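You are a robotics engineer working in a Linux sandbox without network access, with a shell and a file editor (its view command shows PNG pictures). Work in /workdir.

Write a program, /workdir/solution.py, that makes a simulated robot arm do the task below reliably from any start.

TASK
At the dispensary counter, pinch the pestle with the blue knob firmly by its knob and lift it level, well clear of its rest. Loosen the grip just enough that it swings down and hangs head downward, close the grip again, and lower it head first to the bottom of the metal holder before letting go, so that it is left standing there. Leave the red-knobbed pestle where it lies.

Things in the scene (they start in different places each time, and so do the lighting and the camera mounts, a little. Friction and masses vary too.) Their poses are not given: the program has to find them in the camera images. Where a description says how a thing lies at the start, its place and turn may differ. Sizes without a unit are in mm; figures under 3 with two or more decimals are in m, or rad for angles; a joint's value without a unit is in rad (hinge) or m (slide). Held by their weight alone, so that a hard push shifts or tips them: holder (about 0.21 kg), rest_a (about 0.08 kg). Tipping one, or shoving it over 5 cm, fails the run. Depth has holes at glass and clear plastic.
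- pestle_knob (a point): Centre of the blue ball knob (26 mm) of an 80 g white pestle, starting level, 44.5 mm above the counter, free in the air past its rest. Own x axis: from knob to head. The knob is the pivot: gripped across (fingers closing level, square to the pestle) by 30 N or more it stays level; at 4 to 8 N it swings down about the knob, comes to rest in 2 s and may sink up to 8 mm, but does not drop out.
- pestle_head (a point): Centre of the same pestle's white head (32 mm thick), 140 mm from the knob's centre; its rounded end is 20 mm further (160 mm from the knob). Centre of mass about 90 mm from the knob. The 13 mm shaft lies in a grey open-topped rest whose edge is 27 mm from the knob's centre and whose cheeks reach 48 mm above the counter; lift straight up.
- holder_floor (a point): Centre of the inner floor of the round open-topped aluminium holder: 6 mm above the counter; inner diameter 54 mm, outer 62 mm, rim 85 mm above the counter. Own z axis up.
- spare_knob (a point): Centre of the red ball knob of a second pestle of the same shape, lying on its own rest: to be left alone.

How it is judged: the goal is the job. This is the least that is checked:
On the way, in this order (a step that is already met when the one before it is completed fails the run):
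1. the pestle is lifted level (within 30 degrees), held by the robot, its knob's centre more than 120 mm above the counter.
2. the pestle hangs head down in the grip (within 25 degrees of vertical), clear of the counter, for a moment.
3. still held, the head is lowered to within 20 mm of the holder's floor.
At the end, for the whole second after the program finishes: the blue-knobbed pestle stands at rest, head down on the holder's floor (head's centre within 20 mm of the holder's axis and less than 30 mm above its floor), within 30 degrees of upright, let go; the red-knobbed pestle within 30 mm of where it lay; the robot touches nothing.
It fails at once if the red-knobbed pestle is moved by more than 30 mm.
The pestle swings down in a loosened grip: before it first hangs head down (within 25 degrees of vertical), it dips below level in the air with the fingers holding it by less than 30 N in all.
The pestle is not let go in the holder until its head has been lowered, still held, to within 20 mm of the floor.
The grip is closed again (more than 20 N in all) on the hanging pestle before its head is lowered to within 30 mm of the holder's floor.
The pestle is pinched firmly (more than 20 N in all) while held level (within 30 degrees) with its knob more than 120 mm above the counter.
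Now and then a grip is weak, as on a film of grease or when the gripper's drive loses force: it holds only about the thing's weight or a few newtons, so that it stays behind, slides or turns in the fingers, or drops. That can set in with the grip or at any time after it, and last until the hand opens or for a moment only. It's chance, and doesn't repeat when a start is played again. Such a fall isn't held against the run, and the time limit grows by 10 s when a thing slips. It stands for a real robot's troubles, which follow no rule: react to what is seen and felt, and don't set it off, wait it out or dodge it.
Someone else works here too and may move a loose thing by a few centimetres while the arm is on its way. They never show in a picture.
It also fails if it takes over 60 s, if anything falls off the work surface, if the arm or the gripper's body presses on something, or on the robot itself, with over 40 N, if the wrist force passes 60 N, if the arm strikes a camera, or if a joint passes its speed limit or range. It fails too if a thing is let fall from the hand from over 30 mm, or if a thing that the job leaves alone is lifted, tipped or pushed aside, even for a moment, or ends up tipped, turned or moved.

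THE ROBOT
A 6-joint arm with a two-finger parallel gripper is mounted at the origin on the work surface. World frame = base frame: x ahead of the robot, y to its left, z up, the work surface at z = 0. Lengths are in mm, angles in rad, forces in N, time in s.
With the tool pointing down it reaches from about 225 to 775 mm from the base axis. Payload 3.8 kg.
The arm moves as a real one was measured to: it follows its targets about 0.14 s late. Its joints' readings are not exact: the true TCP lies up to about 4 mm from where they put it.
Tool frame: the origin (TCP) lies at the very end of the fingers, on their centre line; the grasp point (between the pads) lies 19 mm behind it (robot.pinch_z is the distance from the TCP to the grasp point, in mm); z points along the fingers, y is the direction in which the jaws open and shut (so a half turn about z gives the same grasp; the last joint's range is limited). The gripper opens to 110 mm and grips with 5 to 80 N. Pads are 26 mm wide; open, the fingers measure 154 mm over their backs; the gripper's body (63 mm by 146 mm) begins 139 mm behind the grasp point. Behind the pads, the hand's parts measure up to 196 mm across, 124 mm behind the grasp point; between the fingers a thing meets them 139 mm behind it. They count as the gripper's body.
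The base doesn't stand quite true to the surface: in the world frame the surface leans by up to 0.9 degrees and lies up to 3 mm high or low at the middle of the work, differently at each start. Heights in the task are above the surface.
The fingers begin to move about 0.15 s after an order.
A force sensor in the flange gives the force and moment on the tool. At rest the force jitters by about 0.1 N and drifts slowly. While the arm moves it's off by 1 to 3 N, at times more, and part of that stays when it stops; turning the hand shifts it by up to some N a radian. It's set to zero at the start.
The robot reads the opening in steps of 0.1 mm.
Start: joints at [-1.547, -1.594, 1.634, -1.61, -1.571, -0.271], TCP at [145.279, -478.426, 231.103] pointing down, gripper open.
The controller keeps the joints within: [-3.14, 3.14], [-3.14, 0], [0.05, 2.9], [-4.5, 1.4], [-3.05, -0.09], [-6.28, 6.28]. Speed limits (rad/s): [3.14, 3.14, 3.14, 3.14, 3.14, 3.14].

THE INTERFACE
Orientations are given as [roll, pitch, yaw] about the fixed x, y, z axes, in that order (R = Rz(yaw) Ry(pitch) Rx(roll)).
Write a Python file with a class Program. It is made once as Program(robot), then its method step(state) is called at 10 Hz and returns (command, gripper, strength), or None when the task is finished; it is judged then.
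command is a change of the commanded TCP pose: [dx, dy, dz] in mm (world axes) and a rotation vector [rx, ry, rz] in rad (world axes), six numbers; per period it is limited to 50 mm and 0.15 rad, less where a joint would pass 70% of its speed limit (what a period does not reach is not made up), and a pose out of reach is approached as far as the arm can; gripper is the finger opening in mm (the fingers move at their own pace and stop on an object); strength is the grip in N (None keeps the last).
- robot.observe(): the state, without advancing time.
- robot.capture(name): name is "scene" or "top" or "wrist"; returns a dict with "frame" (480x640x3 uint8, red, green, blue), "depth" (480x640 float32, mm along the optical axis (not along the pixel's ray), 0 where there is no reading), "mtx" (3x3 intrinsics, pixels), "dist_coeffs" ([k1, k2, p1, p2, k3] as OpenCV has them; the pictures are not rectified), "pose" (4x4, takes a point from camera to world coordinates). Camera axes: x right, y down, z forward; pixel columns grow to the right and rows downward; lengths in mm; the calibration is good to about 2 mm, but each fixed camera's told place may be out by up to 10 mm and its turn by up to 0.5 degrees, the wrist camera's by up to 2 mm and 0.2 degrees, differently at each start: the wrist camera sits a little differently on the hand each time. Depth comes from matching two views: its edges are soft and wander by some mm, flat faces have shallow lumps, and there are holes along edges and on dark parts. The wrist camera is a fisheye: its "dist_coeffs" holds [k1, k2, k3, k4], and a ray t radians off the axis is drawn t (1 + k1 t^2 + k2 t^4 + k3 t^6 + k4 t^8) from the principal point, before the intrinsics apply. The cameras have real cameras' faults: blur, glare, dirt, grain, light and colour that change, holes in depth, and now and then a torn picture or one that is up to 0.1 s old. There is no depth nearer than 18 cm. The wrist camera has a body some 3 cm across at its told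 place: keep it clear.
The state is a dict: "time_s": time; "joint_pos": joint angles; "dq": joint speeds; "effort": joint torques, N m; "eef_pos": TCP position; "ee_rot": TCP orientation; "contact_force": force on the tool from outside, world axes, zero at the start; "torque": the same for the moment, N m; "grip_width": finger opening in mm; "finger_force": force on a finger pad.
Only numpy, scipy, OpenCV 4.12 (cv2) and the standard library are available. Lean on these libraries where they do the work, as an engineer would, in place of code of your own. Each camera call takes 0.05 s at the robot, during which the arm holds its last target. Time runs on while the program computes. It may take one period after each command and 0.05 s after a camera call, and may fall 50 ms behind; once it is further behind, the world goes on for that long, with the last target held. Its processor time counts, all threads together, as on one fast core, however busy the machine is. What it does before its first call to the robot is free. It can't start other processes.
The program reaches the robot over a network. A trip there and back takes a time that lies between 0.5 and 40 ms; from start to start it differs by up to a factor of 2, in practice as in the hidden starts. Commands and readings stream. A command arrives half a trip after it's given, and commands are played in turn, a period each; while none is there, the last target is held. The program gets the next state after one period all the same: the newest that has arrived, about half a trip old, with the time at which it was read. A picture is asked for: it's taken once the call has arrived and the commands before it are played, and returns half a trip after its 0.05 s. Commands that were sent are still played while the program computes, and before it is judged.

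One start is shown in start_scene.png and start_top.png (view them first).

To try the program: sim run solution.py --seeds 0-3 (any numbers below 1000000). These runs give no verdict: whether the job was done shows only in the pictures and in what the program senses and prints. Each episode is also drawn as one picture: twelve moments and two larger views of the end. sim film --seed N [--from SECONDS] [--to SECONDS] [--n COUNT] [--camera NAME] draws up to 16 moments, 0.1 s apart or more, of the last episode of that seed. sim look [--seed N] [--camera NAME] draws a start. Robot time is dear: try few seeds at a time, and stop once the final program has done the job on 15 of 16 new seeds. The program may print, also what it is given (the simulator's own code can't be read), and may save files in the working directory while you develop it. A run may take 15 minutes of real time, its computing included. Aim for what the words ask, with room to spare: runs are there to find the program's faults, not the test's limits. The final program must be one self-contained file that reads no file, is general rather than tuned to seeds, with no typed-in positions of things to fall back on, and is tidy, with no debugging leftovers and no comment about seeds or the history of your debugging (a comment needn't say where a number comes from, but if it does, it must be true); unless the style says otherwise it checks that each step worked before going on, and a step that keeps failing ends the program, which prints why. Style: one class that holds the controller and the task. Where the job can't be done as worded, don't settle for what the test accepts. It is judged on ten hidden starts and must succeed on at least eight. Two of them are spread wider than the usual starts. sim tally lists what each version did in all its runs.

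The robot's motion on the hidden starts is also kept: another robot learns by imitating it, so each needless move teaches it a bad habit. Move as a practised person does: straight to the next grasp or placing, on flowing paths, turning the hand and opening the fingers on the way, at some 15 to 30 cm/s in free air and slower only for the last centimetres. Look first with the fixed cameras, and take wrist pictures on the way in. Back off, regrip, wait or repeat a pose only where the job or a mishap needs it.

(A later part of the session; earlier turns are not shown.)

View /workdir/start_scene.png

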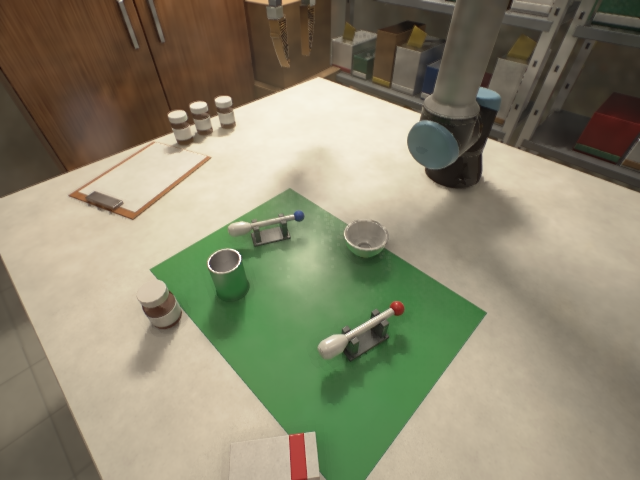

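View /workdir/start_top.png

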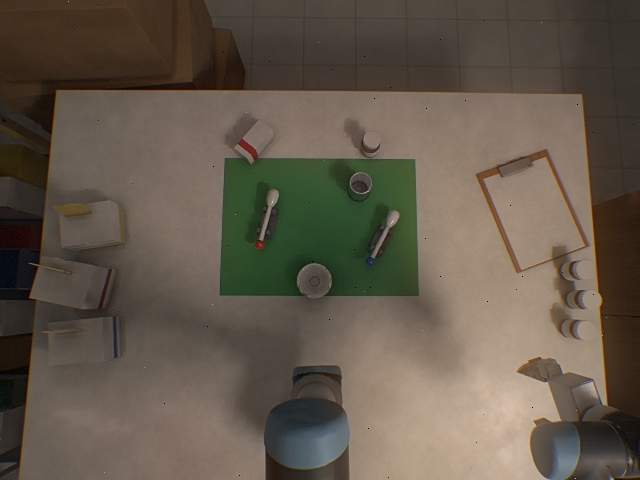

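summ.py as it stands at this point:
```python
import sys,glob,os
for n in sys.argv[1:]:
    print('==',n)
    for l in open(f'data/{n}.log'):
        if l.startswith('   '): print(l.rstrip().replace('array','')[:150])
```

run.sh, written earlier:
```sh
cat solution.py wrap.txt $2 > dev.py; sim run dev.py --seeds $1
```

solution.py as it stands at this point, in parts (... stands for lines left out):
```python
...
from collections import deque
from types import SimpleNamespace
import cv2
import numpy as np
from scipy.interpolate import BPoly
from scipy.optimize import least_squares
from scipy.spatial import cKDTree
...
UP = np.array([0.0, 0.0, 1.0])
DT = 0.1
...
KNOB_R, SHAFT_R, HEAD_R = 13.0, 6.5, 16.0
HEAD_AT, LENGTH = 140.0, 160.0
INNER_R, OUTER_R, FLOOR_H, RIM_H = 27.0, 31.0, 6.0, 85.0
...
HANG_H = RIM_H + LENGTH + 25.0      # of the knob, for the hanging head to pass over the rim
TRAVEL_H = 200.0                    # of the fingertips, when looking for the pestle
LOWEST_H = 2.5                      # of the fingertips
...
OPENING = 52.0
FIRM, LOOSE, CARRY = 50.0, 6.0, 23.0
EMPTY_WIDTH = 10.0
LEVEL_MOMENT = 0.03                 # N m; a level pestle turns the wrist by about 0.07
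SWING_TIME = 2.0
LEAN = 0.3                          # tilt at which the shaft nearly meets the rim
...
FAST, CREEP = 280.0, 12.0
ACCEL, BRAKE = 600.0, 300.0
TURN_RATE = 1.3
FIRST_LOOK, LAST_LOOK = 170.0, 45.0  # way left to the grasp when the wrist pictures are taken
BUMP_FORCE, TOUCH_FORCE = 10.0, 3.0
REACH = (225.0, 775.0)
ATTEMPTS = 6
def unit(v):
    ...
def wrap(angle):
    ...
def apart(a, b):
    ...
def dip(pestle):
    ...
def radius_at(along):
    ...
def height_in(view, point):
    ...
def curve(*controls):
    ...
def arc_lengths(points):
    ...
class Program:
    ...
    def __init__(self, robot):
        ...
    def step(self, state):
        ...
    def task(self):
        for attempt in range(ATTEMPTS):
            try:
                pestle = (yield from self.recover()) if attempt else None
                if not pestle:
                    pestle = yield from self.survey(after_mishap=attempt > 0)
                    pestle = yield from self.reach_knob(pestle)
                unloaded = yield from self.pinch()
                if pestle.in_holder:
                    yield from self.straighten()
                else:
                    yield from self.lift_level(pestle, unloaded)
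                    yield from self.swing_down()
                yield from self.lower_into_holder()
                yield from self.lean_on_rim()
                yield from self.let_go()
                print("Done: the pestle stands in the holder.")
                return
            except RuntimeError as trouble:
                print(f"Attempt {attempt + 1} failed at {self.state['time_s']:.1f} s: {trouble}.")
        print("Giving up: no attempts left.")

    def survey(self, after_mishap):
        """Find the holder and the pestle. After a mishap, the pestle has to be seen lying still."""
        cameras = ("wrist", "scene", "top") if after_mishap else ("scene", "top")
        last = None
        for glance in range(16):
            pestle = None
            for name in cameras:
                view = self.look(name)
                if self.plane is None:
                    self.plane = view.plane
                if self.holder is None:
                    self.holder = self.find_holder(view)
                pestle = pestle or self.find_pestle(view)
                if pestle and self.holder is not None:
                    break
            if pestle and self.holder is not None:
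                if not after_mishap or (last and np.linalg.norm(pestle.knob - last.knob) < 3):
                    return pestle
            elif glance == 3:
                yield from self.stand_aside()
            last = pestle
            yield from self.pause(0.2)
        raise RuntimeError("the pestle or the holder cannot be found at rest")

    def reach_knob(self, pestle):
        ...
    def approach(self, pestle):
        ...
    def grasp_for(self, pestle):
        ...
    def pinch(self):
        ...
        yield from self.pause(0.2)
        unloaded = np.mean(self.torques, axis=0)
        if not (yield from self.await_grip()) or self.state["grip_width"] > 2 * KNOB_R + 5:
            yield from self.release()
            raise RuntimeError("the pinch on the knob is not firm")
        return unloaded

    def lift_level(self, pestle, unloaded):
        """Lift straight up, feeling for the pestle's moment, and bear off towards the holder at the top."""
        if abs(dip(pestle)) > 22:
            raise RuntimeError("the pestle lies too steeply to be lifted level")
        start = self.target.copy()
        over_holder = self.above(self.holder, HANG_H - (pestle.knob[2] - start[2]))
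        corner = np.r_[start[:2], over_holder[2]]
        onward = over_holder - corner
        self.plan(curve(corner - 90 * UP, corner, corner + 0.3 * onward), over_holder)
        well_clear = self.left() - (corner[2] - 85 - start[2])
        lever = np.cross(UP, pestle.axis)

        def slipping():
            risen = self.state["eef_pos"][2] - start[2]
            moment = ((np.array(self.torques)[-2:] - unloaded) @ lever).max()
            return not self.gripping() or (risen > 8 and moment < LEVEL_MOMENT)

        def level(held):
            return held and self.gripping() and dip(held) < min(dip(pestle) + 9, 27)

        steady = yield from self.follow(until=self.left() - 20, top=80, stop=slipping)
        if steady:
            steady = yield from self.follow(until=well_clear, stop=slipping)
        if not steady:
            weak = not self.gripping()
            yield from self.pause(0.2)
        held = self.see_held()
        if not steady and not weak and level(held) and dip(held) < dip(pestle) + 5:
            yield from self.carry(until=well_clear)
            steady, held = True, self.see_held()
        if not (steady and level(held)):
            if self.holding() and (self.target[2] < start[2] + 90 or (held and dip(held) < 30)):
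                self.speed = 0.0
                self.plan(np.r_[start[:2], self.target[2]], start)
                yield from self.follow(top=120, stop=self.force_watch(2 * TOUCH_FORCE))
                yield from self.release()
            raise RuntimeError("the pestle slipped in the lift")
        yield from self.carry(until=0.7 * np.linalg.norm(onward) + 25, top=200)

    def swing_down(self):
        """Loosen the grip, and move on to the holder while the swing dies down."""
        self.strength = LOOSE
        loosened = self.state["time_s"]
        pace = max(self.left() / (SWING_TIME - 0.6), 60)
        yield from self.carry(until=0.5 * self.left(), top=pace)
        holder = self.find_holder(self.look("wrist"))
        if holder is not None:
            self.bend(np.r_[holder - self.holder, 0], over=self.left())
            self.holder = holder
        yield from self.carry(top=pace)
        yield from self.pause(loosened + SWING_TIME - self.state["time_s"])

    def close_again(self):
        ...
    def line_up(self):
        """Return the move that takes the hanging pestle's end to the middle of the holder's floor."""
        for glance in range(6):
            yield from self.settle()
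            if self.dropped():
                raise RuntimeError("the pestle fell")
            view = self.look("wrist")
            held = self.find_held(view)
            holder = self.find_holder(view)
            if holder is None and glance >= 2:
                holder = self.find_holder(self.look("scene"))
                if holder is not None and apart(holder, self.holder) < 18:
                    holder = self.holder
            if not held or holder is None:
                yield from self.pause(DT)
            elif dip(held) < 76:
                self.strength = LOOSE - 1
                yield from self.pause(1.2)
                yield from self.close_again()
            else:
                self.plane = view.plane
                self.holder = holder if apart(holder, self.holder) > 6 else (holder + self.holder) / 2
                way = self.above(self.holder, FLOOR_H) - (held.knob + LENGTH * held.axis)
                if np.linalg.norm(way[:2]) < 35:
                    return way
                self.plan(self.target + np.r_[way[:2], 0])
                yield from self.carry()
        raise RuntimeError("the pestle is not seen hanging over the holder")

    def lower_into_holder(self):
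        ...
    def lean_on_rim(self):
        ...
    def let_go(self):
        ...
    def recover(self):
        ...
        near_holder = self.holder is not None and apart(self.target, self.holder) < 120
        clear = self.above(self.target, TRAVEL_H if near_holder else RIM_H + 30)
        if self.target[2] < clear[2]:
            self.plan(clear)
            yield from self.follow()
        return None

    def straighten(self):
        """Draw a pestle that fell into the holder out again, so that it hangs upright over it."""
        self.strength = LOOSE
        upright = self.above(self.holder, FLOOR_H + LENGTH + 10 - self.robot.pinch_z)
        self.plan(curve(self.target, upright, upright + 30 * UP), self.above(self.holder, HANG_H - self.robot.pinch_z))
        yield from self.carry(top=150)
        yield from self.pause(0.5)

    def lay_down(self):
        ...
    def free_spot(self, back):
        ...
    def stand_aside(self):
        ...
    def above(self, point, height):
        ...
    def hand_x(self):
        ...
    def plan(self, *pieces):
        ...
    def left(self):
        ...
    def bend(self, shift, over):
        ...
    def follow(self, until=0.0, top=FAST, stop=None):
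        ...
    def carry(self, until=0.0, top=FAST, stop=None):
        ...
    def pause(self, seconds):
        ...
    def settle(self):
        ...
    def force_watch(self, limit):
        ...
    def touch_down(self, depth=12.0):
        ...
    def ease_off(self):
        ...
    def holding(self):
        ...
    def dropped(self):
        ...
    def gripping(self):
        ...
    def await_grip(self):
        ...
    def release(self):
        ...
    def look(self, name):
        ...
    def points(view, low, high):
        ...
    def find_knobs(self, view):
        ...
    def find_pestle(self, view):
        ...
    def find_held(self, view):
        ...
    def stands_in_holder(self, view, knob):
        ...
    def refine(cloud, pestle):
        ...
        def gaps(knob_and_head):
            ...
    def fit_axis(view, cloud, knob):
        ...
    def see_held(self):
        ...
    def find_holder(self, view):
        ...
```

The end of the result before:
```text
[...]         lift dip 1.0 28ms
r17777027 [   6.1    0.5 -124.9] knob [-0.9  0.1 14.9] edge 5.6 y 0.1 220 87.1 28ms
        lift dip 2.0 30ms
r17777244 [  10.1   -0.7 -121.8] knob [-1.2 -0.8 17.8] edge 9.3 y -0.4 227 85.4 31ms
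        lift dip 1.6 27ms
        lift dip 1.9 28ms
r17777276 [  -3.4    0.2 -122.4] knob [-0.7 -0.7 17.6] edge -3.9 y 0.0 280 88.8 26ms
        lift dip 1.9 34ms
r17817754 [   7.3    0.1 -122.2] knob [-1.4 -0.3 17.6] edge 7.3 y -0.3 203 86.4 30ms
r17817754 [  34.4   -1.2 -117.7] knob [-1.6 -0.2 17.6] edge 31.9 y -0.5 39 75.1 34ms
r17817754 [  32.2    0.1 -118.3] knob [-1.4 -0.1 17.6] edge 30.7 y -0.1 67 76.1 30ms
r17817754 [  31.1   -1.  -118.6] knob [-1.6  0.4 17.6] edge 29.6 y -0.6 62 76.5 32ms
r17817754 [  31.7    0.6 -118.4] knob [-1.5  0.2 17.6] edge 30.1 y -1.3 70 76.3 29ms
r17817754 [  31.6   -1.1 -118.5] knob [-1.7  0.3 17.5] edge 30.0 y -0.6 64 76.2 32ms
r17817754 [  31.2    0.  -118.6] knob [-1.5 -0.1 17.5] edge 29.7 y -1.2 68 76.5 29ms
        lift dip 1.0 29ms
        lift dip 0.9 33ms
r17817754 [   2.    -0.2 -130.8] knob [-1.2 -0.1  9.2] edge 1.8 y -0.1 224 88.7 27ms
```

```bash
cd /workdir; python3 - <<'E'
s=open('solution.py').read()
def rep(a,b):
    global s
    assert s.count(a)==1,a
    s=s.replace(a,b)
rep("""            if not held or holder is None:
                yield from self.pause(DT)
            elif dip(held) < 76:
                self.strength = LOOSE - 1
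                yield from self.pause(1.2)
                yield from self.close_again()
""","""            if (dip(held) < 74) if held else glance % 2:
                # Friction has stopped the swing short, or so far over that the knob hides the head.
                self.strength = LOOSE - 1
                yield from self.pause(1.2)
                yield from self.close_again()
            elif not held or holder is None:
                yield from self.pause(DT)
""")
rep("""            self.bend(np.r_[holder - self.holder, 0], over=self.left())""","""            self.bend(np.r_[holder - self.holder, -10], over=self.left())""")
open('solution.py','w').write(s)
E
cat > inj_c.txt <<'E'
Dev=Program
class Program(Dev):
    n=0
    def sense(s,st):
        return dict(st,finger_force=s.strength) if s.n==1 and st['finger_force']>1 else st
    def inject(s,out):
        if s.n==0 and 'pinch' in s.phase() and s.opening==0: s.n=1
        if s.n==1:
            if s.opening>0: s.n=2
            else: return out[0],out[1],5.
        return out
E
cat > inj_d.txt <<'E'
Dev=Program
class Program(Dev):
    n=0
    def inject(s,out):
        if s.n==0 and 'lift_level' in s.phase() and s.state['eef_pos'][2]>60: s.n=1
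        if 0<s.n<5:
            s.n+=1; return out[0],out[1],5.
        return out
E
cat > inj_e.txt <<'E'
Dev=Program
class Program(Dev):
    n=0
    def line_up(s):
        w=yield from super().line_up()
        s.n+=1
        return w+([0,27,0] if s.n==1 else 0)
E
(sh run.sh 15 inj_c.txt; sh run.sh 16 inj_d.txt; sh run.sh 17 inj_e.txt) | tee out.txt; python3 summ.py $(grep -o 'r[0-9]\{7,8\}' out.txt)
```

```text
seed 15: ran (13.31 s)
  peaks (forces smoothed over 0.04 s; joint_speed as a share of its limit): {'wrist_N': 5.76, 'joint_speed': 0.23}
  printed:
    Attempt 1 failed at 4.3 s: the pestle slipped in the lift.
    Done: the pestle stands in the holder.
    r18022356
seed 15 drawn, picture: /workdir/pics/film_22_15.png
1 run
seed 16: ran (18.69 s)
  peaks (forces smoothed over 0.04 s; joint_speed as a share of its limit): {'wrist_N': 51.81, 'joint_speed': 0.25}; upsets: ['holder was moved 20 mm at 2.9 s']
  printed:
    Attempt 1 failed at 5.0 s: the pestle slipped in the lift.
    Attempt 2 failed at 7.4 s: the pestle slipped in the lift.
    Done: the pestle stands in the holder.
    r18077060
seed 16 drawn, picture: /workdir/pics/film_23_16.png
1 run
seed 17: ran (11.57 s)
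  peaks (forces smoothed over 0.04 s; joint_speed as a share of its limit): {'wrist_N': 21.83, 'joint_speed': 0.24}
  printed:
    Done: the pestle stands in the holder.
    r18163895
seed 17 drawn, picture: /workdir/pics/film_24_17.png
1 run
== r18022356
   HOLDER scene [592.66 -20.96]
   PESTLE scene (([ 449.99, -234.79,   31.26]), ([ 0.7 , -0.71, -0.01]), 'h 45.6 dip 0.4', ([ 304.72,  243.63, -199.84]))
   PESTLE wrist (([ 456.34, -232.88,   43.46]), ([ 0.7 , -0.71, -0.01]), 'h 44.0 dip 0.4', ([  60.68,   46.39, -127.72]))
   PESTLE wrist (([ 456.8 , -233.16,   43.57]), ([ 0.7 , -0.71, -0.01]), 'h 44.3 dip 0.5', ([  1.27,   0.56, -38.18]))
   HELD wrist (([ 458.47, -232.22,   64.53]), ([ 0.68, -0.7 , -0.21]), 'h 65.2 dip 11.8', ([ 1.54,  1.05, 18.77]))
   PESTLE wrist (([ 458.76, -232.53,   43.29]), ([ 0.69, -0.72, -0.01]), 'h 44.0 dip 0.3', ([ 1.97,  0.63, 18.6 ]))
   HELD wrist (([ 459.65, -232.68,  172.03]), ([ 0.69, -0.73, -0.04]), 'h 172.4 dip 2.3', ([ 2.24,  0.78, 21.05]))
   HOLDER wrist [598.94 -18.51]
   HELD wrist (([601.07, -18.19, 260.75]), ([-0.07,  0.07, -0.99]), 'h 258.0 dip 84.1', ([ 2.17,  0.34, 17.73]))
   HOLDER wrist [599.82 -17.87]
   KNOB [([ 26.53, -28.56, 159.57])]
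   KNOB [([ 26.49, -28.34, 159.53])]
== r18077060
   HOLDER scene [707.02 -29.21]
   PESTLE scene (([471.18,  71.95,  38.59]), ([ 0.99, -0.14,  0.01]), 'h 45.0 dip -0.4', ([ 325.9 ,  550.37, -192.51]))
   PESTLE wrist (([468.92,  65.63,  50.79]), ([ 0.99, -0.16, -0.  ]), 'h 44.1 dip 0.1', ([  44.42,   74.33, -117.35]))
   PESTLE wrist (([469.35,  65.94,  50.86]), ([ 0.99, -0.16, -0.  ]), 'h 44.2 dip 0.2', ([  0.91,   1.55, -40.08]))
   HELD wrist (([470.07,  66.22,  63.94]), ([ 0.98, -0.16, -0.13]), 'h 57.3 dip 7.2', ([ 0.62,  0.29, 18.86]))
   PESTLE wrist (([469.85,  66.08,  50.67]), ([ 0.99, -0.16,  0.  ]), 'h 44.0 dip -0.0', ([ 0.52,  0.13, 18.7 ]))
   HELD wrist (([470.52,  65.88, 130.08]), ([ 0.66, -0.11, -0.74]), 'h 123.2 dip 47.7', ([ 0.65,  0.01, 19.02]))
   PESTLE wrist (([476.87,  58.36,  68.78]), ([ 0.94, -0.12, -0.32]), 'h 62.1 dip 19.0', ([ 7.53, -7.59, 28.77]))
   PESTLE wrist (([476.51,  58.2 ,  68.98]), ([ 0.94, -0.12, -0.32]), 'h 62.0 dip 18.9', ([  7.  ,  -7.73, -50.5 ]))
   PESTLE wrist (([476.76,  58.13,  68.83]), ([ 0.94, -0.12, -0.32]), 'h 61.8 dip 18.8', ([  7.39,  -7.81, -52.69]))
   PESTLE wrist (([476.6 ,  57.78,  68.74]), ([ 0.94, -0.12, -0.32]), 'h 62.0 dip 18.9', ([  1.17,  -2.11, -44.71]))
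   HELD wrist (([478.09,  57.54, 169.75]), ([ 0.93, -0.11, -0.36]), 'h 162.8 dip 21.1', ([ 0.82, -0.11, 21.39]))
   HOLDER wrist [724.37 -40.99]
   HELD wrist (([725.92, -40.89, 266.76]), ([ 0.07, -0.01, -1.  ]), 'h 259.9 dip 85.8', ([ 1.63,  0.09, 18.38]))
   HOLDER wrist [723.92 -41.6 ]
   KNOB [([-40.72,   4.45, 160.35])]
   KNOB [([-40.66,   4.73, 160.18])]
== r18163895
   HOLDER scene [615.22  -9.19]
   PESTLE scene (([ 418.29, -225.36,   42.89]), ([ 0.86, -0.5 ,  0.01]), 'h 44.0 dip -0.5', ([ 273.02,  253.06, -188.21]))
   PESTLE wrist (([ 411.77, -229.94,   45.78]), ([ 0.86, -0.52, -0.  ]), 'h 44.4 dip 0.3', ([  50.11,   49.03, -136.23]))
   PESTLE wrist (([ 412.55, -229.37,   46.22]), ([ 0.85, -0.52, -0.01]), 'h 44.4 dip 0.3', ([  1.06,   1.37, -42.6 ]))
   HELD wrist (([ 414.1 , -229.59,  174.71]), ([ 0.85, -0.52, -0.03]), 'h 172.8 dip 1.9', ([ 0.87,  0.13, 21.07]))
   HOLDER wrist [610.35 -15.29]
   HELD wrist (([611.53, -15.57, 262.39]), ([-0.1 ,  0.06, -0.99]), 'h 257.5 dip 83.3', ([ 1.23, -0.28, 17.77]))
   HOLDER wrist [611.02 -14.81]
   KNOB [([ 45.09,  -9.3 , 157.67])]
   KNOB [([ 45.28,  -9.36, 157.76])]
```

```bash
cd /workdir; awk '$1>3.7&&$1<7.8' data/r18077060.log | cut -c1-150; echo; grep 'lower_into\|lean' data/r18163895.log | cut -c1-150; sim film --seed 16 --from 5.8 --to 8.0 --n 12
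```

```text
3.79 pinch/await_grip/pause       p[469.3  65.9  32. ] cmd[ 0.  -0.  -0.1] F[3.8 1.8 0.6] T[ 0.09 -0.19 -0.02] w45.2 f0.0  0ms
3.89 lift_level/follow            p[469.3  65.9  32. ] cmd[ 0. -0.  6.] F[3.5 2.  0.6] T[ 0.11 -0.21 -0.03] w20.8 f49.8  0ms
3.99 lift_level/follow            p[469.2  66.   32.5] cmd[ 0.1 -0.  13.5] F[ 3.4  2.2 -0.3] T[ 0.08 -0.21 -0.01] w20.8 f49.8  0ms
4.09 lift_level/pause             p[469.2  66.   36.3] cmd[ 0.1 -0.   9.6] F[ 3.7  2.6 -1.6] T[ 0.09 -0.22 -0.  ] w21.1 f14.2  0ms
4.19 lift_level/pause             p[469.5  65.9  42.4] cmd[-0.1  0.   3.6] F[3.9 1.3 0.3] T[ 0.05 -0.23 -0.02] w21.4 f12.4  0ms
4.29 lift_level/follow            p[469.5  65.9  45.1] cmd[-0.1  0.  -5.1] F[ 3.1  2.4 -1. ] T[ 0.08 -0.1  -0.01] w17.6 f50.0  72ms
4.46 lift_level/follow            p[469.4  65.9  45.3] cmd[ -0.1   0.  -11. ] F[ 2.6  1.9 -0.3] T[ 0.08 -0.09  0.  ] w17.6 f50.0  0ms
4.56 lift_level/follow            p[469.4  65.9  41.7] cmd[-0.1  0.  -9.7] F[3.3 2.  0.6] T[ 0.09 -0.13 -0.02] w17.6 f50.0  0ms
4.66 lift_level/release/pause     p[469.4  65.9  36.9] cmd[-0.1  0.  -4.9] F[2.1 1.9 1.3] T[ 0.1  -0.18 -0.01] w17.6 f50.0  0ms
4.76 lift_level/release/pause     p[469.4  65.9  33.6] cmd[-0.  -0.  -1.6] F[2.5 3.  1.6] T[ 0.14 -0.16  0.01] w17.6 f50.1  0ms
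4.86 lift_level/release/pause     p[469.4  65.9  32.4] cmd[-0.  -0.  -0.5] F[3.7 1.8 0.2] T[ 0.1  -0.18 -0.01] w24.5 f0.4  0ms
4.96 recover/pause                p[469.3  65.9  32.1] cmd[ 0.  -0.  -0.1] F[3.1 2.  0.1] T[ 0.08 -0.15 -0.01] w47.7 f0.0  0ms
5.06 pinch/pause                  p[469.3  65.9  32. ] cmd[0. 0. 0.] F[ 3.   1.5 -0.2] T[ 0.09 -0.16 -0.02] w51.5 f0.0  77ms
5.22 pinch/pause                  p[469.3  65.9  32. ] cmd[-0.  0.  0.] F[3.3 2.  0. ] T[ 0.08 -0.17 -0.01] w51.9 f0.0  0ms
5.33 pinch/pause                  p[469.3  65.9  32. ] cmd[-0.  0.  0.] F[3.  2.  0.3] T[ 0.09 -0.16 -0.02] w51.9 f0.0  0ms
5.42 pinch/await_grip/pause       p[469.3  65.9  32. ] cmd[-0.  0.  0.] F[3.4 1.7 0.3] T[ 0.08 -0.16 -0.02] w45.2 f0.0  0ms
5.53 lift_level/follow            p[469.3  66.   32. ] cmd[-0. -0.  6.] F[3.1 2.  0.2] T[ 0.12 -0.19 -0.01] w17.7 f50.0  0ms
5.62 lift_level/follow            p[469.2  66.   32.5] cmd[ 0.1 -0.  13.5] F[ 3.1  1.8 -0.5] T[ 0.09 -0.18  0.  ] w17.6 f49.9  0ms
5.72 lift_level/follow            p[469.1  66.   36.3] cmd[ 0.2 -0.  17.7] F[ 3.3  2.3 -1.8] T[ 0.1  -0.04 -0.02] w17.6 f49.9  0ms
5.83 lift_level/follow            p[469.2  66.   42.9] cmd[ 0.1 -0.  25. ] F[ 3.2  1.6 -1.6] T[ 0.08 -0.06 -0.01] w17.6 f49.9  0ms
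5.92 lift_level/follow            p[469.2  66.   51.1] cmd[ 0.1 -0.  36.8] F[ 3.1  2.2 -1.8] T[ 0.1  -0.06 -0.  ] w17.6 f49.9  0ms
6.03 lift_level/follow            p[469.2  66.   63.3] cmd[ 0.1 -0.  50.7] F[ 4.   2.4 -2.5] T[ 0.12 -0.07 -0.01] w17.6 f49.9  0ms
6.12 lift_level/pause             p[469.4  65.9  80.9] cmd[-0.1  0.  33.1] F[ 2.7  2.  -2.4] T[ 0.08 -0.19 -0.01] w22.8 f5.0  0ms
6.22 lift_level/pause             p[470.1  65.8 101.8] cmd[-0.7  0.1 12.1] F[3.5 2.1 1.5] T[ 0.08 -0.22 -0.01] w22.8 f5.0  0ms
6.33 lift_level/follow            p[469.9  65.9 111.1] cmd[-0.5  0.1 -3.1] F[3.2 1.8 0.4] T[ 0.07 -0.13 -0.02] w22.8 f5.0  75ms
6.49 lift_level/follow            p[469.5  65.9 113.2] cmd[ -0.2   0.  -17.2] F[ 3.6  2.  -0.3] T[ 0.1  -0.08 -0.01] w22.8 f5.0  0ms
6.59 lift_level/follow            p[469.6  65.9 109.1] cmd[ -0.2   0.  -25.1] F[3.3 2.  0.8] T[ 0.09 -0.18 -0.01] w17.6 f49.9  1ms
6.69 lift_level/follow            p[469.5  65.9  99.9] cmd[ -0.2   0.  -28. ] F[3.4 2.1 0.4] T[ 0.14 -0.18 -0.02] w17.6 f49.9  0ms
6.79 lift_level/follow            p[469.6  65.9  88.8] cmd[ -0.3   0.  -28.8] F[2.9 2.1 2.3] T[ 0.1  -0.24 -0.  ] w17.6 f50.0  0ms
6.89 lift_level/follow            p[469.7  65.9  77.1] cmd[ -0.4   0.1 -28.6] F[2.8 2.1 3.6] T[ 0.09 -0.31 -0.  ] w17.6 f50.1  0ms
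6.99 lift_level/follow            p[469.9  65.9  65.2] cmd[ -0.5   0.1 -25.4] F[3.3 2.4 4.6] T[ 0.08 -0.4  -0.02] w17.6 f50.2  0ms
7.09 lift_level/release/pause     p[469.9  65.9  53.9] cmd[ -0.6   0.1 -14. ] F[5.  2.2 8.4] T[-0.01 -1.12 -0.02] w17.4 f50.4  0ms
7.19 lift_level/release/pause     p[470.9  65.8  46. ] cmd[-1.6  0.2 -6.1] F[-3.4  1.1 41.1] T[-0.26  1.5   0.05] w16.8 f75.3  0ms
7.29 lift_level/release/pause     p[471.7  65.5  43.9] cmd[-2.3  0.4 -4. ] F[ 2.8  0.3 27.5] T[-0.57  0.12  0.02] w23.3 f39.6  0ms
7.39 recover/pause                p[469.9  66.   41. ] cmd[-0.6 -0.  -1.1] F[ 3.1  2.2 -0.5] T[ 0.12 -0.06 -0.01] w47.4 f0.0  0ms
7.49 recover/follow               p[469.3  65.9  40. ] cmd[0. 0. 6.] F[3.4 3.  0.4] T[ 0.12 -0.17 -0.  ] w51.5 f0.0  74ms
7.66 recover/follow               p[469.2  66.   40.4] cmd[ 0.1 -0.  17.6] F[ 3.   2.7 -0.8] T[ 0.11 -0.15 -0.  ] w51.9 f0.0  0ms
7.76 recover/follow               p[469.1  66.   44.6] cmd[ 0.2 -0.  31.4] F[ 4.1  1.8 -1.7] T[ 0.07 -0.14 -0.02] w51.9 f0.0  0ms

6.39 lower_into_holder/close_again/await_grip/pause p[610.3 -15.3 244.6] cmd[0.1 0.  0.1] F[-1.7 -0.8 -0.4] T[ 0.03 -0.13  0.01] w23.2 f6.0  0ms
6.49 lower_into_holder/carry/follow p[610.3 -15.3 244.6] cmd[ 3.9  4.5 -0. ] F[-1.6 -1.3 -0.6] T[ 0.09 -0.04  0.01] w22.0 f23.0  96ms
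6.65 lower_into_holder/carry/follow p[610.7 -14.9 244.7] cmd[11.3 13.2 -1.1] F[-1.8 -1.8 -0.7] T[-0.04  0.    0.01] w22.0 f23.0  0ms
6.75 lower_into_holder/carry/follow p[613.5 -11.7 244.6] cmd[ 11.5  13.5 -15.1] F[-2.6 -2.1 -0.3] T[-0.09 -0.01  0.02] w22.0 f23.0  0ms
6.85 lower_into_holder/carry/follow p[619.2  -5.4 243. ] cmd[  5.8   7.2 -29.4] F[-1.6 -1.   1.4] T[ 0.15 -0.14  0.01] w22.0 f23.0  0ms
6.95 lower_into_holder/carry/follow p[623.4  -0.5 233.7] cmd[  1.7   2.4 -36.2] F[0.1 0.1 0. ] T[ 0.14 -0.21  0.03] w22.0 f23.0  0ms
7.05 lower_into_holder/carry/follow p[625.9   0.9 221.6] cmd[ -0.9   0.9 -38.8] F[-0.6  1.6  1.1] T[ 0.51 -0.13  0.01] w22.0 f23.0  0ms
7.15 lower_into_holder/carry/follow p[625.1   1.7 204.2] cmd[ -0.1   0.2 -33.1] F[-2.2 -0.1 -0.5] T[ 0.01 -0.16  0.01] w22.0 f23.0  1ms
7.25 lower_into_holder/carry/follow p[625.1   1.8 189.3] cmd[ -0.1   0.1 -26.9] F[-1.7 -0.9 -0. ] T[-0.09 -0.06  0.01] w22.0 f23.1  0ms
7.35 lower_into_holder/carry/follow p[625.1   1.8 176.5] cmd[ -0.    0.  -19.9] F[-1.2 -0.1 -0.3] T[ 0.06 -0.12  0.03] w22.0 f23.1  0ms
7.45 lower_into_holder/carry/follow p[625.    1.8 166.6] cmd[  0.    0.  -12.6] F[-1.4 -0.4 -0.2] T[ 0.06 -0.11  0.01] w22.0 f23.1  0ms
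7.55 lower_into_holder/touch_down/carry/follow p[625.    1.9 159.7] cmd[ 0.1 -0.  -6.8] F[-1.6 -0.4 -0.6] T[ 0.06 -0.11  0.01] w22.0 f23.1  0ms
7.65 lower_into_holder/touch_down/carry/follow p[625.    1.8 155.8] cmd[ 0.  -0.  -4.1] F[-1.3 -0.3  0.2] T[ 0.05 -0.12  0.01] w22.0 f23.1  0ms
7.75 lower_into_holder/touch_down/carry/follow p[625.    1.9 153.6] cmd[ 0.  -0.  -3.2] F[-2.  -1.   0.8] T[ 0.06 -0.12  0.01] w22.0 f23.1  0ms
7.85 lower_into_holder/touch_down/carry/follow p[625.    1.8 152.2] cmd[ 0. -0. -3.] F[-1.5 -0.5 -0.2] T[ 0.03 -0.11  0.02] w22.0 f23.1  1ms
7.95 lower_into_holder/touch_down/carry/follow p[625.    1.8 151. ] cmd[-0.  -0.  -2.9] F[-1.1 -0.1  0.1] T[ 0.04 -0.1   0.02] w22.0 f23.1  0ms
8.05 lower_into_holder/touch_down/ease_off p[625.3   1.7 150.1] cmd[-0.2  0.1  0. ] F[-1.  -1.5  6.9] T[-0.18 -0.2   0.02] w22.0 f23.1  0ms
8.15 lean_on_rim/follow           p[625.6   1.6 149.8] cmd[ 4.5 -2.8 -0. ] F[-0.9 -2.1 10.4] T[-0.3  -0.26  0.01] w22.0 f23.2  0ms
8.25 lean_on_rim/follow           p[625.8   1.4 150.1] cmd[14.5 -8.9 -1.6] F[-1.9 -0.8  2.6] T[ 0.03 -0.02  0.  ] w23.2 f6.0  0ms
8.35 lean_on_rim/follow           p[629.3  -0.6 149.9] cmd[ 19.5 -12.   -3.2] F[-3.  -0.1 -0.4] T[0.13 0.07 0.  ] w23.2 f6.0  0ms
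8.45 lean_on_rim/follow           p[636.9  -5.2 149.1] cmd[ 17.7 -10.9  -4.1] F[-3.  -0.5 -0.5] T[ 0.07 -0.04  0.03] w23.2 f6.0  0ms
8.55 lean_on_rim/follow           p[645.1 -10.3 147.5] cmd[12.8 -7.9 -3.6] F[-1.4 -0.8  0.3] T[ 0.03 -0.1   0.02] w23.2 f6.0  0ms
8.65 lean_on_rim/follow           p[651.6 -14.4 145.8] cmd[ 6.8 -4.1 -2.1] F[-1.9 -0.2  0.1] T[0.03 0.05 0.03] w23.2 f6.0  1ms
picture: /workdir/pics/part_1_16.png
```

View /workdir/pics/part_1_16.png

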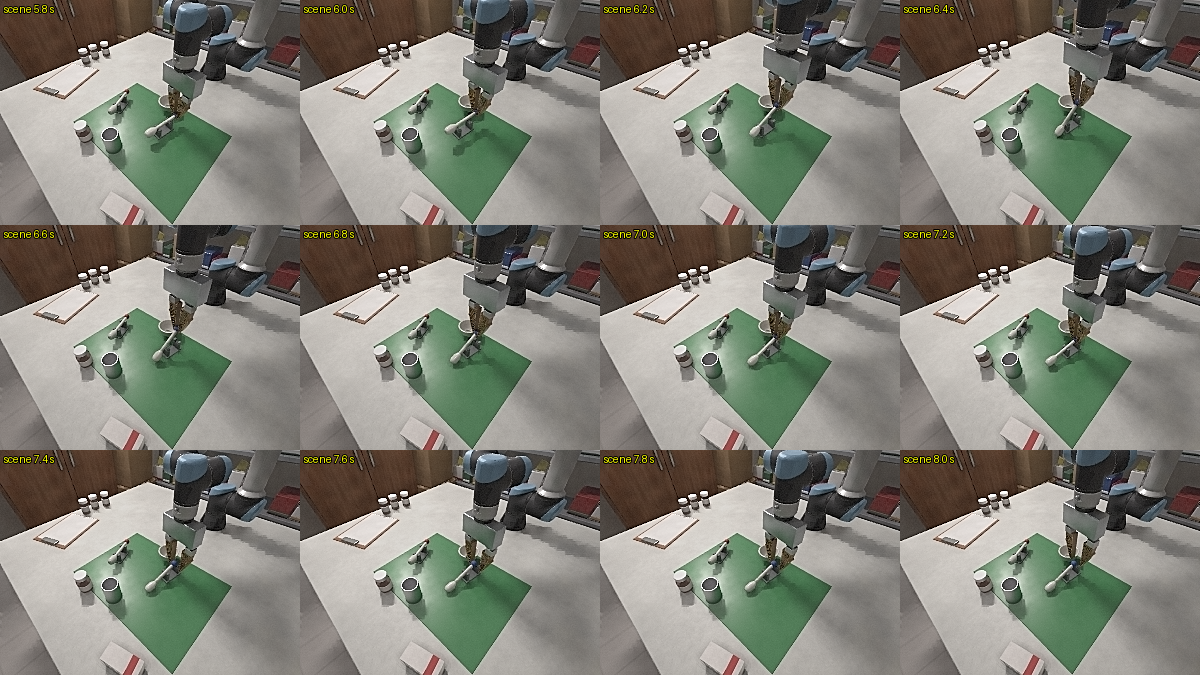

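```bash
cd /workdir; python3 - <<'E'
s=open('solution.py').read()
def rep(a,b):
    global s
    assert s.count(a)==1,a
    s=s.replace(a,b)
a=s.index("        if not steady:\n            weak"); b=s.index("        yield from self.carry(until=0.7")
s=s[:a]+'''        weak = not self.gripping()
        if not steady:
            yield from self.pause(0.2)
        held = self.see_held()
        if not steady and not weak and level(held, 5):
            yield from self.carry(until=well_clear)
            steady, held = True, self.see_held()
        if not (steady and level(held, 9)):
            if self.holding() and (self.target[2] < start[2] + 90 or (held and dip(held) < 55)):
                yield from self.put_back(start, gently=not level(held, 15))
            raise RuntimeError("the pestle slipped in the lift")
'''+s[b:]
rep("""        def level(held):
            return held and self.gripping() and dip(held) < min(dip(pestle) + 9, 27)
""","""        def level(held, droop):
            return held and dip(held) < min(dip(pestle) + droop, 27)
""")
rep("if not (steady and level(held, 9)):","if not (steady and level(held, 9) and self.gripping()):")
rep('''    def straighten(self):''','''    def put_back(self, start, gently):
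        """Lower a pestle that turned in the fingers to where it was picked up, or until it lies on something."""
        self.speed = 0.0
        if gently:
            self.strength = CARRY
        self.plan(np.r_[start[:2], self.target[2]], start)
        if not (yield from self.follow(top=35 if gently else 80, stop=self.force_watch(2 * TOUCH_FORCE))):
            yield from self.ease_off()
        yield from self.release()

    def straighten(self):''')
rep("elif glance == 3:","elif after_mishap and glance == 3:")
open('solution.py','w').write(s)
E
(sh run.sh 16 inj_d.txt; sh run.sh 18 inj_b.txt) | tee out.txt; python3 summ.py $(grep -o 'r[0-9]\{7,8\}' out.txt); sed -n 1,480p solution.py
```

```text
seed 16: ran (16.36 s)
  peaks (forces smoothed over 0.04 s; joint_speed as a share of its limit): {'wrist_N': 34.74, 'joint_speed': 0.25}; upsets: ['holder was moved 20 mm at 2.9 s']
  printed:
    Attempt 1 failed at 7.2 s: the pestle slipped in the lift.
    Done: the pestle stands in the holder.
    r18279966
seed 16 drawn, picture: /workdir/pics/film_25_16.png
1 run
seed 18: ran (12.2 s)
  peaks (forces smoothed over 0.04 s; joint_speed as a share of its limit): {'wrist_N': 33.01, 'joint_speed': 0.29}
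  printed:
    Done: the pestle stands in the holder.
    r18340406
seed 18 drawn, picture: /workdir/pics/film_26_18.png
1 run
== r18279966
   HOLDER scene [707.02 -29.21]
   PESTLE scene (([471.18,  71.95,  38.59]), ([ 0.99, -0.14,  0.01]), 'h 45.0 dip -0.4', ([ 325.9 ,  550.37, -192.51]))
   PESTLE wrist (([468.92,  65.63,  50.79]), ([ 0.99, -0.16, -0.  ]), 'h 44.1 dip 0.1', ([  44.42,   74.33, -117.35]))
   PESTLE wrist (([469.35,  65.94,  50.86]), ([ 0.99, -0.16, -0.  ]), 'h 44.2 dip 0.2', ([  0.91,   1.55, -40.08]))
   HELD wrist (([470.81,  65.55, 130.03]), ([ 0.66, -0.11, -0.74]), 'h 123.2 dip 47.8', ([ 0.93, -0.33, 18.97]))
   PESTLE wrist (([471.81,  65.67,  69.18]), ([ 0.93, -0.16, -0.33]), 'h 62.5 dip 19.1', ([ 2.46, -0.27, 19.78]))
   HELD wrist (([472.91,  65.47, 170.21]), ([ 0.92, -0.17, -0.36]), 'h 163.2 dip 21.2', ([ 2.9 , -0.34, 22.16]))
   HOLDER wrist [724.49 -40.89]
   HELD wrist (([728.39, -41.34, 266.24]), ([-0.06, -0.01, -1.  ]), 'h 259.3 dip 86.3', ([ 3.99, -0.47, 18.53]))
   HOLDER wrist [723.71 -41.65]
   KNOB [([ 44.47,  -5.52, 158.08])]
   KNOB [([ 44.62,  -5.53, 158.07])]
== r18340406
   HOLDER scene [537.15 -62.28]
   PESTLE scene (([461.93, 296.85,  40.77]), ([ 0.84, -0.54,  0.02]), 'h 45.5 dip -1.1', ([ 316.65,  775.28, -190.33]))
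   PESTLE wrist (([460.73, 293.74,  51.24]), ([ 0.84, -0.55,  0.01]), 'h 44.3 dip -0.5', ([  33.81,   84.88, -110.43]))
   PESTLE wrist (([460.76, 294.15,  50.82]), ([ 0.83, -0.55,  0.01]), 'h 44.3 dip -0.7', ([  0.45,   1.9 , -39.35]))
   HELD wrist (([462.  , 293.49, 179.19]), ([ 0.84, -0.55, -0.03]), 'h 172.3 dip 1.5', ([ 0.52, -0.55, 20.96]))
   HOLDER wrist [537.78 -65.69]
   HELD wrist (([538.12, -66.31, 266.3 ]), ([ 0.03, -0.01, -1.  ]), 'h 258.8 dip 88.0', ([ 0.4 , -0.73, 17.46]))
   HOLDER wrist [536.41 -66.17]
   KNOB [([ 35.48, -21.43, 160.05])]
   KNOB [([ 35.46, -21.42, 159.86])]
"""Lift the blue-knobbed pestle level, let it swing head down in the grip, and stand it in the holder.

Lengths are in mm, angles in rad, forces in N, times in s. The hand points down throughout, with the
wrist camera on the side of the pestle's head, so that it sees the pestle both level and hanging.
"""
from collections import deque
from types import SimpleNamespace

import cv2
import numpy as np
from scipy.interpolate import BPoly
from scipy.optimize import least_squares
from scipy.spatial import cKDTree

cv2.setNumThreads(1)

UP = np.array([0.0, 0.0, 1.0])
DT = 0.1

# Pestle (measured from the knob's centre) and holder.
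KNOB_R, SHAFT_R, HEAD_R = 13.0, 6.5, 16.0
HEAD_AT, LENGTH = 140.0, 160.0
INNER_R, OUTER_R, FLOOR_H, RIM_H = 27.0, 31.0, 6.0, 85.0

# Heights above the counter.
HANG_H = RIM_H + LENGTH + 25.0      # of the knob, for the hanging head to pass over the rim
TRAVEL_H = 200.0                    # of the fingertips, when looking for the pestle
LOWEST_H = 2.5                      # of the fingertips

# Grip.
OPENING = 52.0
FIRM, LOOSE, CARRY = 50.0, 6.0, 23.0
EMPTY_WIDTH = 10.0
LEVEL_MOMENT = 0.03                 # N m; a level pestle turns the wrist by about 0.07
SWING_TIME = 2.0
LEAN = 0.3                          # tilt at which the shaft nearly meets the rim

# Motion.
FAST, CREEP = 280.0, 12.0
ACCEL, BRAKE = 600.0, 300.0
TURN_RATE = 1.3
FIRST_LOOK, LAST_LOOK = 170.0, 45.0  # way left to the grasp when the wrist pictures are taken
BUMP_FORCE, TOUCH_FORCE = 10.0, 3.0

REACH = (225.0, 775.0)
ATTEMPTS = 6


def unit(v):
    return v / max(np.linalg.norm(v), 1e-9)


def wrap(angle):
    return (angle + np.pi) % (2 * np.pi) - np.pi


def apart(a, b):
    """Horizontal distance between two points."""
    return np.linalg.norm(a[:2] - b[:2])


def dip(pestle):
    """Degrees by which a pestle points below level."""
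    return np.degrees(np.arcsin(-pestle.axis[2]))


def radius_at(along):
    """The radius of the pestle's shaft and head at these distances from the knob's centre."""
    return np.interp(along, [107, 130, 150, LENGTH], [SHAFT_R, HEAD_R, HEAD_R, SHAFT_R])


def height_in(view, point):
    """A point's height above the counter that a view shows."""
    return point[2] - view.plane @ np.r_[point[:2], 1]


def curve(*controls):
    """Points along the Bezier curve with these control points."""
    return BPoly(np.array(controls)[:, None], [0, 1])(np.linspace(0, 1, 40))


def arc_lengths(points):
    return np.r_[0, np.cumsum(np.linalg.norm(np.diff(points, axis=0), axis=1))]


class Program:
    """The task is a generator that yields one move per period. A step that fails raises RuntimeError."""

    def __init__(self, robot):
        self.robot = robot
        self.script = self.task()
        self.state = None
        self.torques = deque(maxlen=3)  # the latest wrist moments
        self.rays = {}                  # per camera, each pixel's ray at unit depth
        self.target = None              # commanded TCP position
        self.yaw = self.goal_yaw = 0.0  # commanded yaw, now and at the end of the route
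        self.route = None               # what is left of the path, starting at the target
        self.speed = 0.0
        self.opening, self.strength = OPENING, FIRM
        self.plane = None               # the counter, as z = plane . (x, y, 1)
        self.holder = None              # (x, y) of the holder's axis

    def step(self, state):
        if self.state is None:
            self.target = np.array(state["eef_pos"], float)
            self.yaw = self.goal_yaw = state["ee_rot"][2]
        self.state = state
        self.torques.append(np.array(state["torque"]))
        move = next(self.script, None)
        return None if move is None else (move, self.opening, self.strength)

    # ------------------------------------------------------------------ task

    def task(self):
        for attempt in range(ATTEMPTS):
            try:
                pestle = (yield from self.recover()) if attempt else None
                if not pestle:
                    pestle = yield from self.survey(after_mishap=attempt > 0)
                    pestle = yield from self.reach_knob(pestle)
                unloaded = yield from self.pinch()
                if pestle.in_holder:
                    yield from self.straighten()
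                else:
                    yield from self.lift_level(pestle, unloaded)
                    yield from self.swing_down()
                yield from self.lower_into_holder()
                yield from self.lean_on_rim()
                yield from self.let_go()
                print("Done: the pestle stands in the holder.")
                return
            except RuntimeError as trouble:
                print(f"Attempt {attempt + 1} failed at {self.state['time_s']:.1f} s: {trouble}.")
        print("Giving up: no attempts left.")

    def survey(self, after_mishap):
        """Find the holder and the pestle. After a mishap, the pestle has to be seen lying still."""
        cameras = ("wrist", "scene", "top") if after_mishap else ("scene", "top")
        last = None
        for glance in range(16):
            pestle = None
            for name in cameras:
                view = self.look(name)
                if self.plane is None:
                    self.plane = view.plane
                if self.holder is None:
                    self.holder = self.find_holder(view)
                pestle = pestle or self.find_pestle(view)
                if pestle and self.holder is not None:
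                    break
            if pestle and self.holder is not None:
                if not after_mishap or (last and np.linalg.norm(pestle.knob - last.knob) < 3):
                    return pestle
            elif after_mishap and glance == 3:
                yield from self.stand_aside()
            last = pestle
            yield from self.pause(0.2)
        raise RuntimeError("the pestle or the holder cannot be found at rest")

    def reach_knob(self, pestle):
        """Come down round the knob, correcting by wrist pictures on the way."""
        for _ in range(4):
            pestle, lined_up = yield from self.approach(pestle)
            if lined_up:
                break
        else:
            raise RuntimeError("the hand could not be lined up with the knob")
        if not (yield from self.follow(top=120, stop=self.force_watch(BUMP_FORCE))):
            raise RuntimeError("the fingers met something on the way to the knob")
        return pestle

    def approach(self, pestle):
        """Bring the fingertips to just above the knob; the rest of the way stays in the route."""
        grasp = self.grasp_for(pestle)
        if apart(self.target, grasp) < 60:
            corner = np.r_[grasp[:2], max(self.target[2], grasp[2] + LAST_LOOK + 10)]
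            self.plan(curve(self.target, corner, corner, grasp + LAST_LOOK * UP), grasp)
        else:
            high = max(self.target[2], self.above(grasp, TRAVEL_H)[2])
            corner = np.r_[grasp[:2], high]
            self.plan(curve(self.target, np.r_[self.target[:2], high], corner, grasp + 110 * UP, grasp + 55 * UP),
                      grasp)
        seen = None
        for gate in (FIRST_LOOK, LAST_LOOK) if self.left() > FIRST_LOOK else (LAST_LOOK,):
            yield from self.follow(until=gate)
            view = self.look("wrist")
            seen = self.find_pestle(view)
            if not seen:
                continue
            pestle, self.plane = seen, view.plane
            shift = self.grasp_for(pestle) - self.route[-1]
            if gate == LAST_LOOK and (np.linalg.norm(shift[:2]) > 11 or abs(self.goal_yaw - self.yaw) > 0.2):
                seen = None
            else:
                self.bend(shift, over=max(self.left() - 60, 20))
        if not seen:
            self.speed = 0.0
            yield from self.pause(0.1)
        return pestle, seen is not None

    def grasp_for(self, pestle):
        """Aim the jaws square to the pestle, and return the TCP position that pinches its knob."""
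        if not REACH[0] < np.linalg.norm(pestle.knob[:2]) < REACH[1]:
            raise RuntimeError("the knob is out of reach")
        turn = wrap(np.arctan2(-pestle.axis[1], -pestle.axis[0]) - self.yaw)
        if pestle.in_holder:
            turn = wrap(2 * turn) / 2
        last_joint = self.state["joint_pos"][5] - turn
        if abs(last_joint) > 4.5:
            turn += 2 * np.pi * np.sign(last_joint)
        self.goal_yaw = self.yaw + turn
        z = max(pestle.knob[2] - self.robot.pinch_z, self.above(pestle.knob, LOWEST_H)[2])
        return np.r_[pestle.knob[:2], z]

    def pinch(self):
        """Close firmly on the knob. Return the wrist moment from just before the fingers met it."""
        yield from self.pause(0.1)
        self.opening, self.strength = 0.0, FIRM
        yield from self.pause(0.2)
        unloaded = np.mean(self.torques, axis=0)
        if not (yield from self.await_grip()) or self.state["grip_width"] > 2 * KNOB_R + 5:
            yield from self.release()
            raise RuntimeError("the pinch on the knob is not firm")
        return unloaded

    def lift_level(self, pestle, unloaded):
        """Lift straight up, feeling for the pestle's moment, and bear off towards the holder at the top."""
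        if abs(dip(pestle)) > 22:
            raise RuntimeError("the pestle lies too steeply to be lifted level")
        start = self.target.copy()
        over_holder = self.above(self.holder, HANG_H - (pestle.knob[2] - start[2]))
        corner = np.r_[start[:2], over_holder[2]]
        onward = over_holder - corner
        self.plan(curve(corner - 90 * UP, corner, corner + 0.3 * onward), over_holder)
        well_clear = self.left() - (corner[2] - 85 - start[2])
        lever = np.cross(UP, pestle.axis)

        def slipping():
            risen = self.state["eef_pos"][2] - start[2]
            moment = ((np.array(self.torques)[-2:] - unloaded) @ lever).max()
            return not self.gripping() or (risen > 8 and moment < LEVEL_MOMENT)

        def level(held, droop):
            return held and dip(held) < min(dip(pestle) + droop, 27)

        steady = yield from self.follow(until=self.left() - 20, top=80, stop=slipping)
        if steady:
            steady = yield from self.follow(until=well_clear, stop=slipping)
        weak = not self.gripping()
        if not steady:
            yield from self.pause(0.2)
        held = self.see_held()
        if not steady and not weak and level(held, 5):
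            yield from self.carry(until=well_clear)
            steady, held = True, self.see_held()
        if not (steady and level(held, 9) and self.gripping()):
            if self.holding() and (self.target[2] < start[2] + 90 or (held and dip(held) < 55)):
                yield from self.put_back(start, gently=not level(held, 15))
            raise RuntimeError("the pestle slipped in the lift")
        yield from self.carry(until=0.7 * np.linalg.norm(onward) + 25, top=200)

    def swing_down(self):
        """Loosen the grip, and move on to the holder while the swing dies down."""
        self.strength = LOOSE
        loosened = self.state["time_s"]
        pace = max(self.left() / (SWING_TIME - 0.6), 60)
        yield from self.carry(until=0.5 * self.left(), top=pace)
        holder = self.find_holder(self.look("wrist"))
        if holder is not None:
            self.bend(np.r_[holder - self.holder, -10], over=self.left())
            self.holder = holder
        yield from self.carry(top=pace)
        yield from self.pause(loosened + SWING_TIME - self.state["time_s"])

    def close_again(self):
        self.strength = CARRY
        if not (yield from self.await_grip()):
            raise RuntimeError("the pestle fell" if self.dropped() else "the grip does not close again")

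    def line_up(self):
        """Return the move that takes the hanging pestle's end to the middle of the holder's floor."""
        for glance in range(6):
            yield from self.settle()
            if self.dropped():
                raise RuntimeError("the pestle fell")
            view = self.look("wrist")
            held = self.find_held(view)
            holder = self.find_holder(view)
            if holder is None and glance >= 2:
                holder = self.find_holder(self.look("scene"))
                if holder is not None and apart(holder, self.holder) < 18:
                    holder = self.holder
            if (dip(held) < 74) if held else glance % 2:
                # Friction has stopped the swing short, or so far over that the knob hides the head.
                self.strength = LOOSE - 1
                yield from self.pause(1.2)
                yield from self.close_again()
            elif not held or holder is None:
                yield from self.pause(DT)
            else:
                self.plane = view.plane
                self.holder = holder if apart(holder, self.holder) > 6 else (holder + self.holder) / 2
                way = self.above(self.holder, FLOOR_H) - (held.knob + LENGTH * held.axis)
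                if np.linalg.norm(way[:2]) < 35:
                    return way
                self.plan(self.target + np.r_[way[:2], 0])
                yield from self.carry()
        raise RuntimeError("the pestle is not seen hanging over the holder")

    def lower_into_holder(self):
        """Close the grip on the hanging pestle, and lower its head until it touches the holder's floor."""
        yield from self.close_again()
        for _ in range(3):
            way = yield from self.line_up()
            centred, bottom = self.target + np.r_[way[:2], 0], self.target + way
            self.plan(curve(self.target, centred, centred, centred - 15 * UP), bottom + 2 * UP)
            bumped = self.force_watch(BUMP_FORCE)
            if (yield from self.carry(top=160, stop=bumped)):
                if (yield from self.touch_down()):
                    return
                held = self.see_held()
                if held and held.knob[2] < self.above(held.knob, FLOOR_H + LENGTH + 5)[2]:
                    return
            elif self.state["eef_pos"][2] < bottom[2] + 25:
                yield from self.ease_off()
                return
            self.plan(centred)
            yield from self.carry()
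        raise RuntimeError("the head does not come down on the holder's floor")

    def lean_on_rim(self):
        """Tip the standing pestle almost against the rim, so that it does not topple and skid when let go."""
        back = self.hand_x()
        lean = (self.target[:2] - self.holder) @ back[:2]
        side = 1 if lean > 8 else -1
        radius = LENGTH - HEAD_R
        angles = np.linspace(np.arcsin(np.clip(lean / radius, -1, 1)), side * LEAN, 12)[:, None]
        arc = radius * (np.sin(angles) * back + np.cos(angles) * UP)
        self.strength = LOOSE
        self.plan(self.target + arc - arc[0])
        yield from self.follow(top=120, stop=self.force_watch(1.5 * BUMP_FORCE))

    def let_go(self):
        """Open, rise clear of the knob, and see that the pestle has come to rest in the holder."""
        yield from self.release()
        self.plan(self.target + 70 * UP)
        yield from self.follow(top=200)
        last = {}
        for _ in range(12):
            yield from self.pause(0.2)
            for name in ("wrist", "scene"):
                view = self.look(name)
                knob = next((k for k in self.find_knobs(view) if self.stands_in_holder(view, k)), None)
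                if knob is None:
                    continue
                if name in last and np.linalg.norm(knob - last[name]) < 1.5:
                    return
                last[name] = knob
                break
        raise RuntimeError("the pestle is not seen standing still in the holder")

    # -------------------------------------------------------------- recovery

    def recover(self):
        """Empty the hand after a mishap. Return the pestle if it can be pinched again on the spot, else rise."""
        self.speed, self.goal_yaw = 0.0, self.yaw
        yield from self.pause(DT)
        yield from self.settle()
        if self.holding():
            yield from self.lay_down()
        if self.opening:
            pestle = self.find_pestle(self.look("wrist"))
            if pestle and np.linalg.norm(self.grasp_for(pestle) - self.target) < 4 \
                    and abs(self.goal_yaw - self.yaw) < 0.1:
                return pestle
        self.opening, self.goal_yaw = OPENING, self.yaw
        near_holder = self.holder is not None and apart(self.target, self.holder) < 120
        clear = self.above(self.target, TRAVEL_H if near_holder else RIM_H + 30)
        if self.target[2] < clear[2]:
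            self.plan(clear)
            yield from self.follow()
        return None

    def put_back(self, start, gently):
        """Lower a pestle that turned in the fingers to where it was picked up, or until it lies on something."""
        self.speed = 0.0
        if gently:
            self.strength = CARRY
        self.plan(np.r_[start[:2], self.target[2]], start)
        if not (yield from self.follow(top=35 if gently else 80, stop=self.force_watch(2 * TOUCH_FORCE))):
            yield from self.ease_off()
        yield from self.release()

    def straighten(self):
        """Draw a pestle that fell into the holder out again, so that it hangs upright over it."""
        self.strength = LOOSE
        upright = self.above(self.holder, FLOOR_H + LENGTH + 10 - self.robot.pinch_z)
        self.plan(curve(self.target, upright, upright + 30 * UP), self.above(self.holder, HANG_H - self.robot.pinch_z))
        yield from self.carry(top=150)
        yield from self.pause(0.5)

    def lay_down(self):
        """Stand the head on a free patch of counter and tip the pestle over it until it lies flat."""
        held = self.see_held()
        back = self.hand_x()
        spot = self.free_spot(back)
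        self.plan(self.above(self.target, HANG_H - self.robot.pinch_z))
        yield from self.carry()
        if not held or dip(held) < 80:
            self.strength = LOOSE
            yield from self.pause(1.0)
        corner = np.r_[spot, self.target[2]]
        standing = self.above(spot, LENGTH - self.robot.pinch_z)
        self.plan(curve(self.target, corner, corner, corner - 20 * UP), standing + 12 * UP)
        yield from self.carry(top=180)
        yield from self.touch_down(depth=20)
        self.strength = LOOSE
        radius = LENGTH - HEAD_R
        angles = np.linspace(0, np.pi / 2, 30)[:, None]
        arc = self.target + radius * (np.sin(angles) * back + (np.cos(angles) - 1) * UP)
        self.plan(arc[arc[:, 2] > self.above(arc[-1], LOWEST_H)[2]], self.above(arc[-1], LOWEST_H))
        yield from self.carry(top=180, stop=self.force_watch(2 * BUMP_FORCE))
        yield from self.release()

    def free_spot(self, back):
        """The nearest (x, y) for the head that leaves room for the pestle to lie from there towards `back`."""
        views = [self.look(name) for name in ("scene", "top")]
        things = cKDTree(np.vstack([self.points(v, 12, 100)[::3, :2] for v in views]))
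        bare = cKDTree(np.vstack([self.points(v, -6, 6)[::15, :2] for v in views]))
        spots = self.target[:2] + np.mgrid[-300:301:25, -300:301:25].reshape(2, -1).T
        lying = spots[:, None] + np.linspace(0, LENGTH, 5)[:, None] * back[:2]
        radii = np.linalg.norm(lying, axis=2)
        usable = ((radii > REACH[0] + 80) & (radii < REACH[1] - 60) & (bare.query(lying)[0] < 25)).all(axis=1)
        room = np.minimum(things.query(lying)[0].min(axis=1), 100) * usable
        return spots[np.argmax(room - 0.05 * np.linalg.norm(spots - self.target[:2], axis=1))]

    def stand_aside(self):
        """Swing the arm out of the fixed cameras' way."""
        turn = -0.6
        x, y = self.target[:2]
        aside = self.above(np.array([x * np.cos(turn) - y * np.sin(turn), x * np.sin(turn) + y * np.cos(turn)]),
                           TRAVEL_H)
        self.goal_yaw = self.yaw + turn
        self.plan(curve(self.target, np.r_[x, y, aside[2]], aside))
        yield from self.follow()

    # ------------------------------------------------------- motion and touch

    def above(self, point, height):
        """The point at this height above the counter."""
        return np.r_[point[:2], self.plane @ np.r_[point[:2], 1] + height]

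    def hand_x(self):
        """The level direction square to the jaws, pointing away from the wrist camera."""
        return np.array([np.cos(self.yaw), np.sin(self.yaw), 0.0])

    def plan(self, *pieces):
        """Set the route from the target through these points and curves."""
        points = np.vstack([self.target, *pieces])
        along = arc_lengths(points)
        even = np.linspace(0, along[-1], 2 + int(along[-1] / 2))
        self.route = np.column_stack([np.interp(even, along, column) for column in points.T])

    def left(self):
        return arc_lengths(self.route)[-1]

    def bend(self, shift, over):
        """Move the route's end by `shift`, easing into the change over the next `over` mm."""
        share = np.clip(arc_lengths(self.route) / max(min(over, self.left()), 1e-6), 0, 1)[:, None]
        self.route = self.route + shift * share * share * (3 - 2 * share)

    def follow(self, until=0.0, top=FAST, stop=None):
        """Run along the route until `until` mm are left, turning on the way. False if `stop` cut it short."""
        while self.left() > until + 1e-3 or (until == 0 and abs(self.goal_yaw - self.yaw) > 1e-3):
            if stop and stop():
                self.speed = 0.0
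                return False
            along = arc_lengths(self.route)
            turn, turn_within = self.goal_yaw - self.yaw, max(along[-1] - 70, 1.0)
            limit = min(top, np.sqrt(2 * BRAKE * along[-1] + (BRAKE * DT / 2) ** 2) - BRAKE * DT / 2)
```

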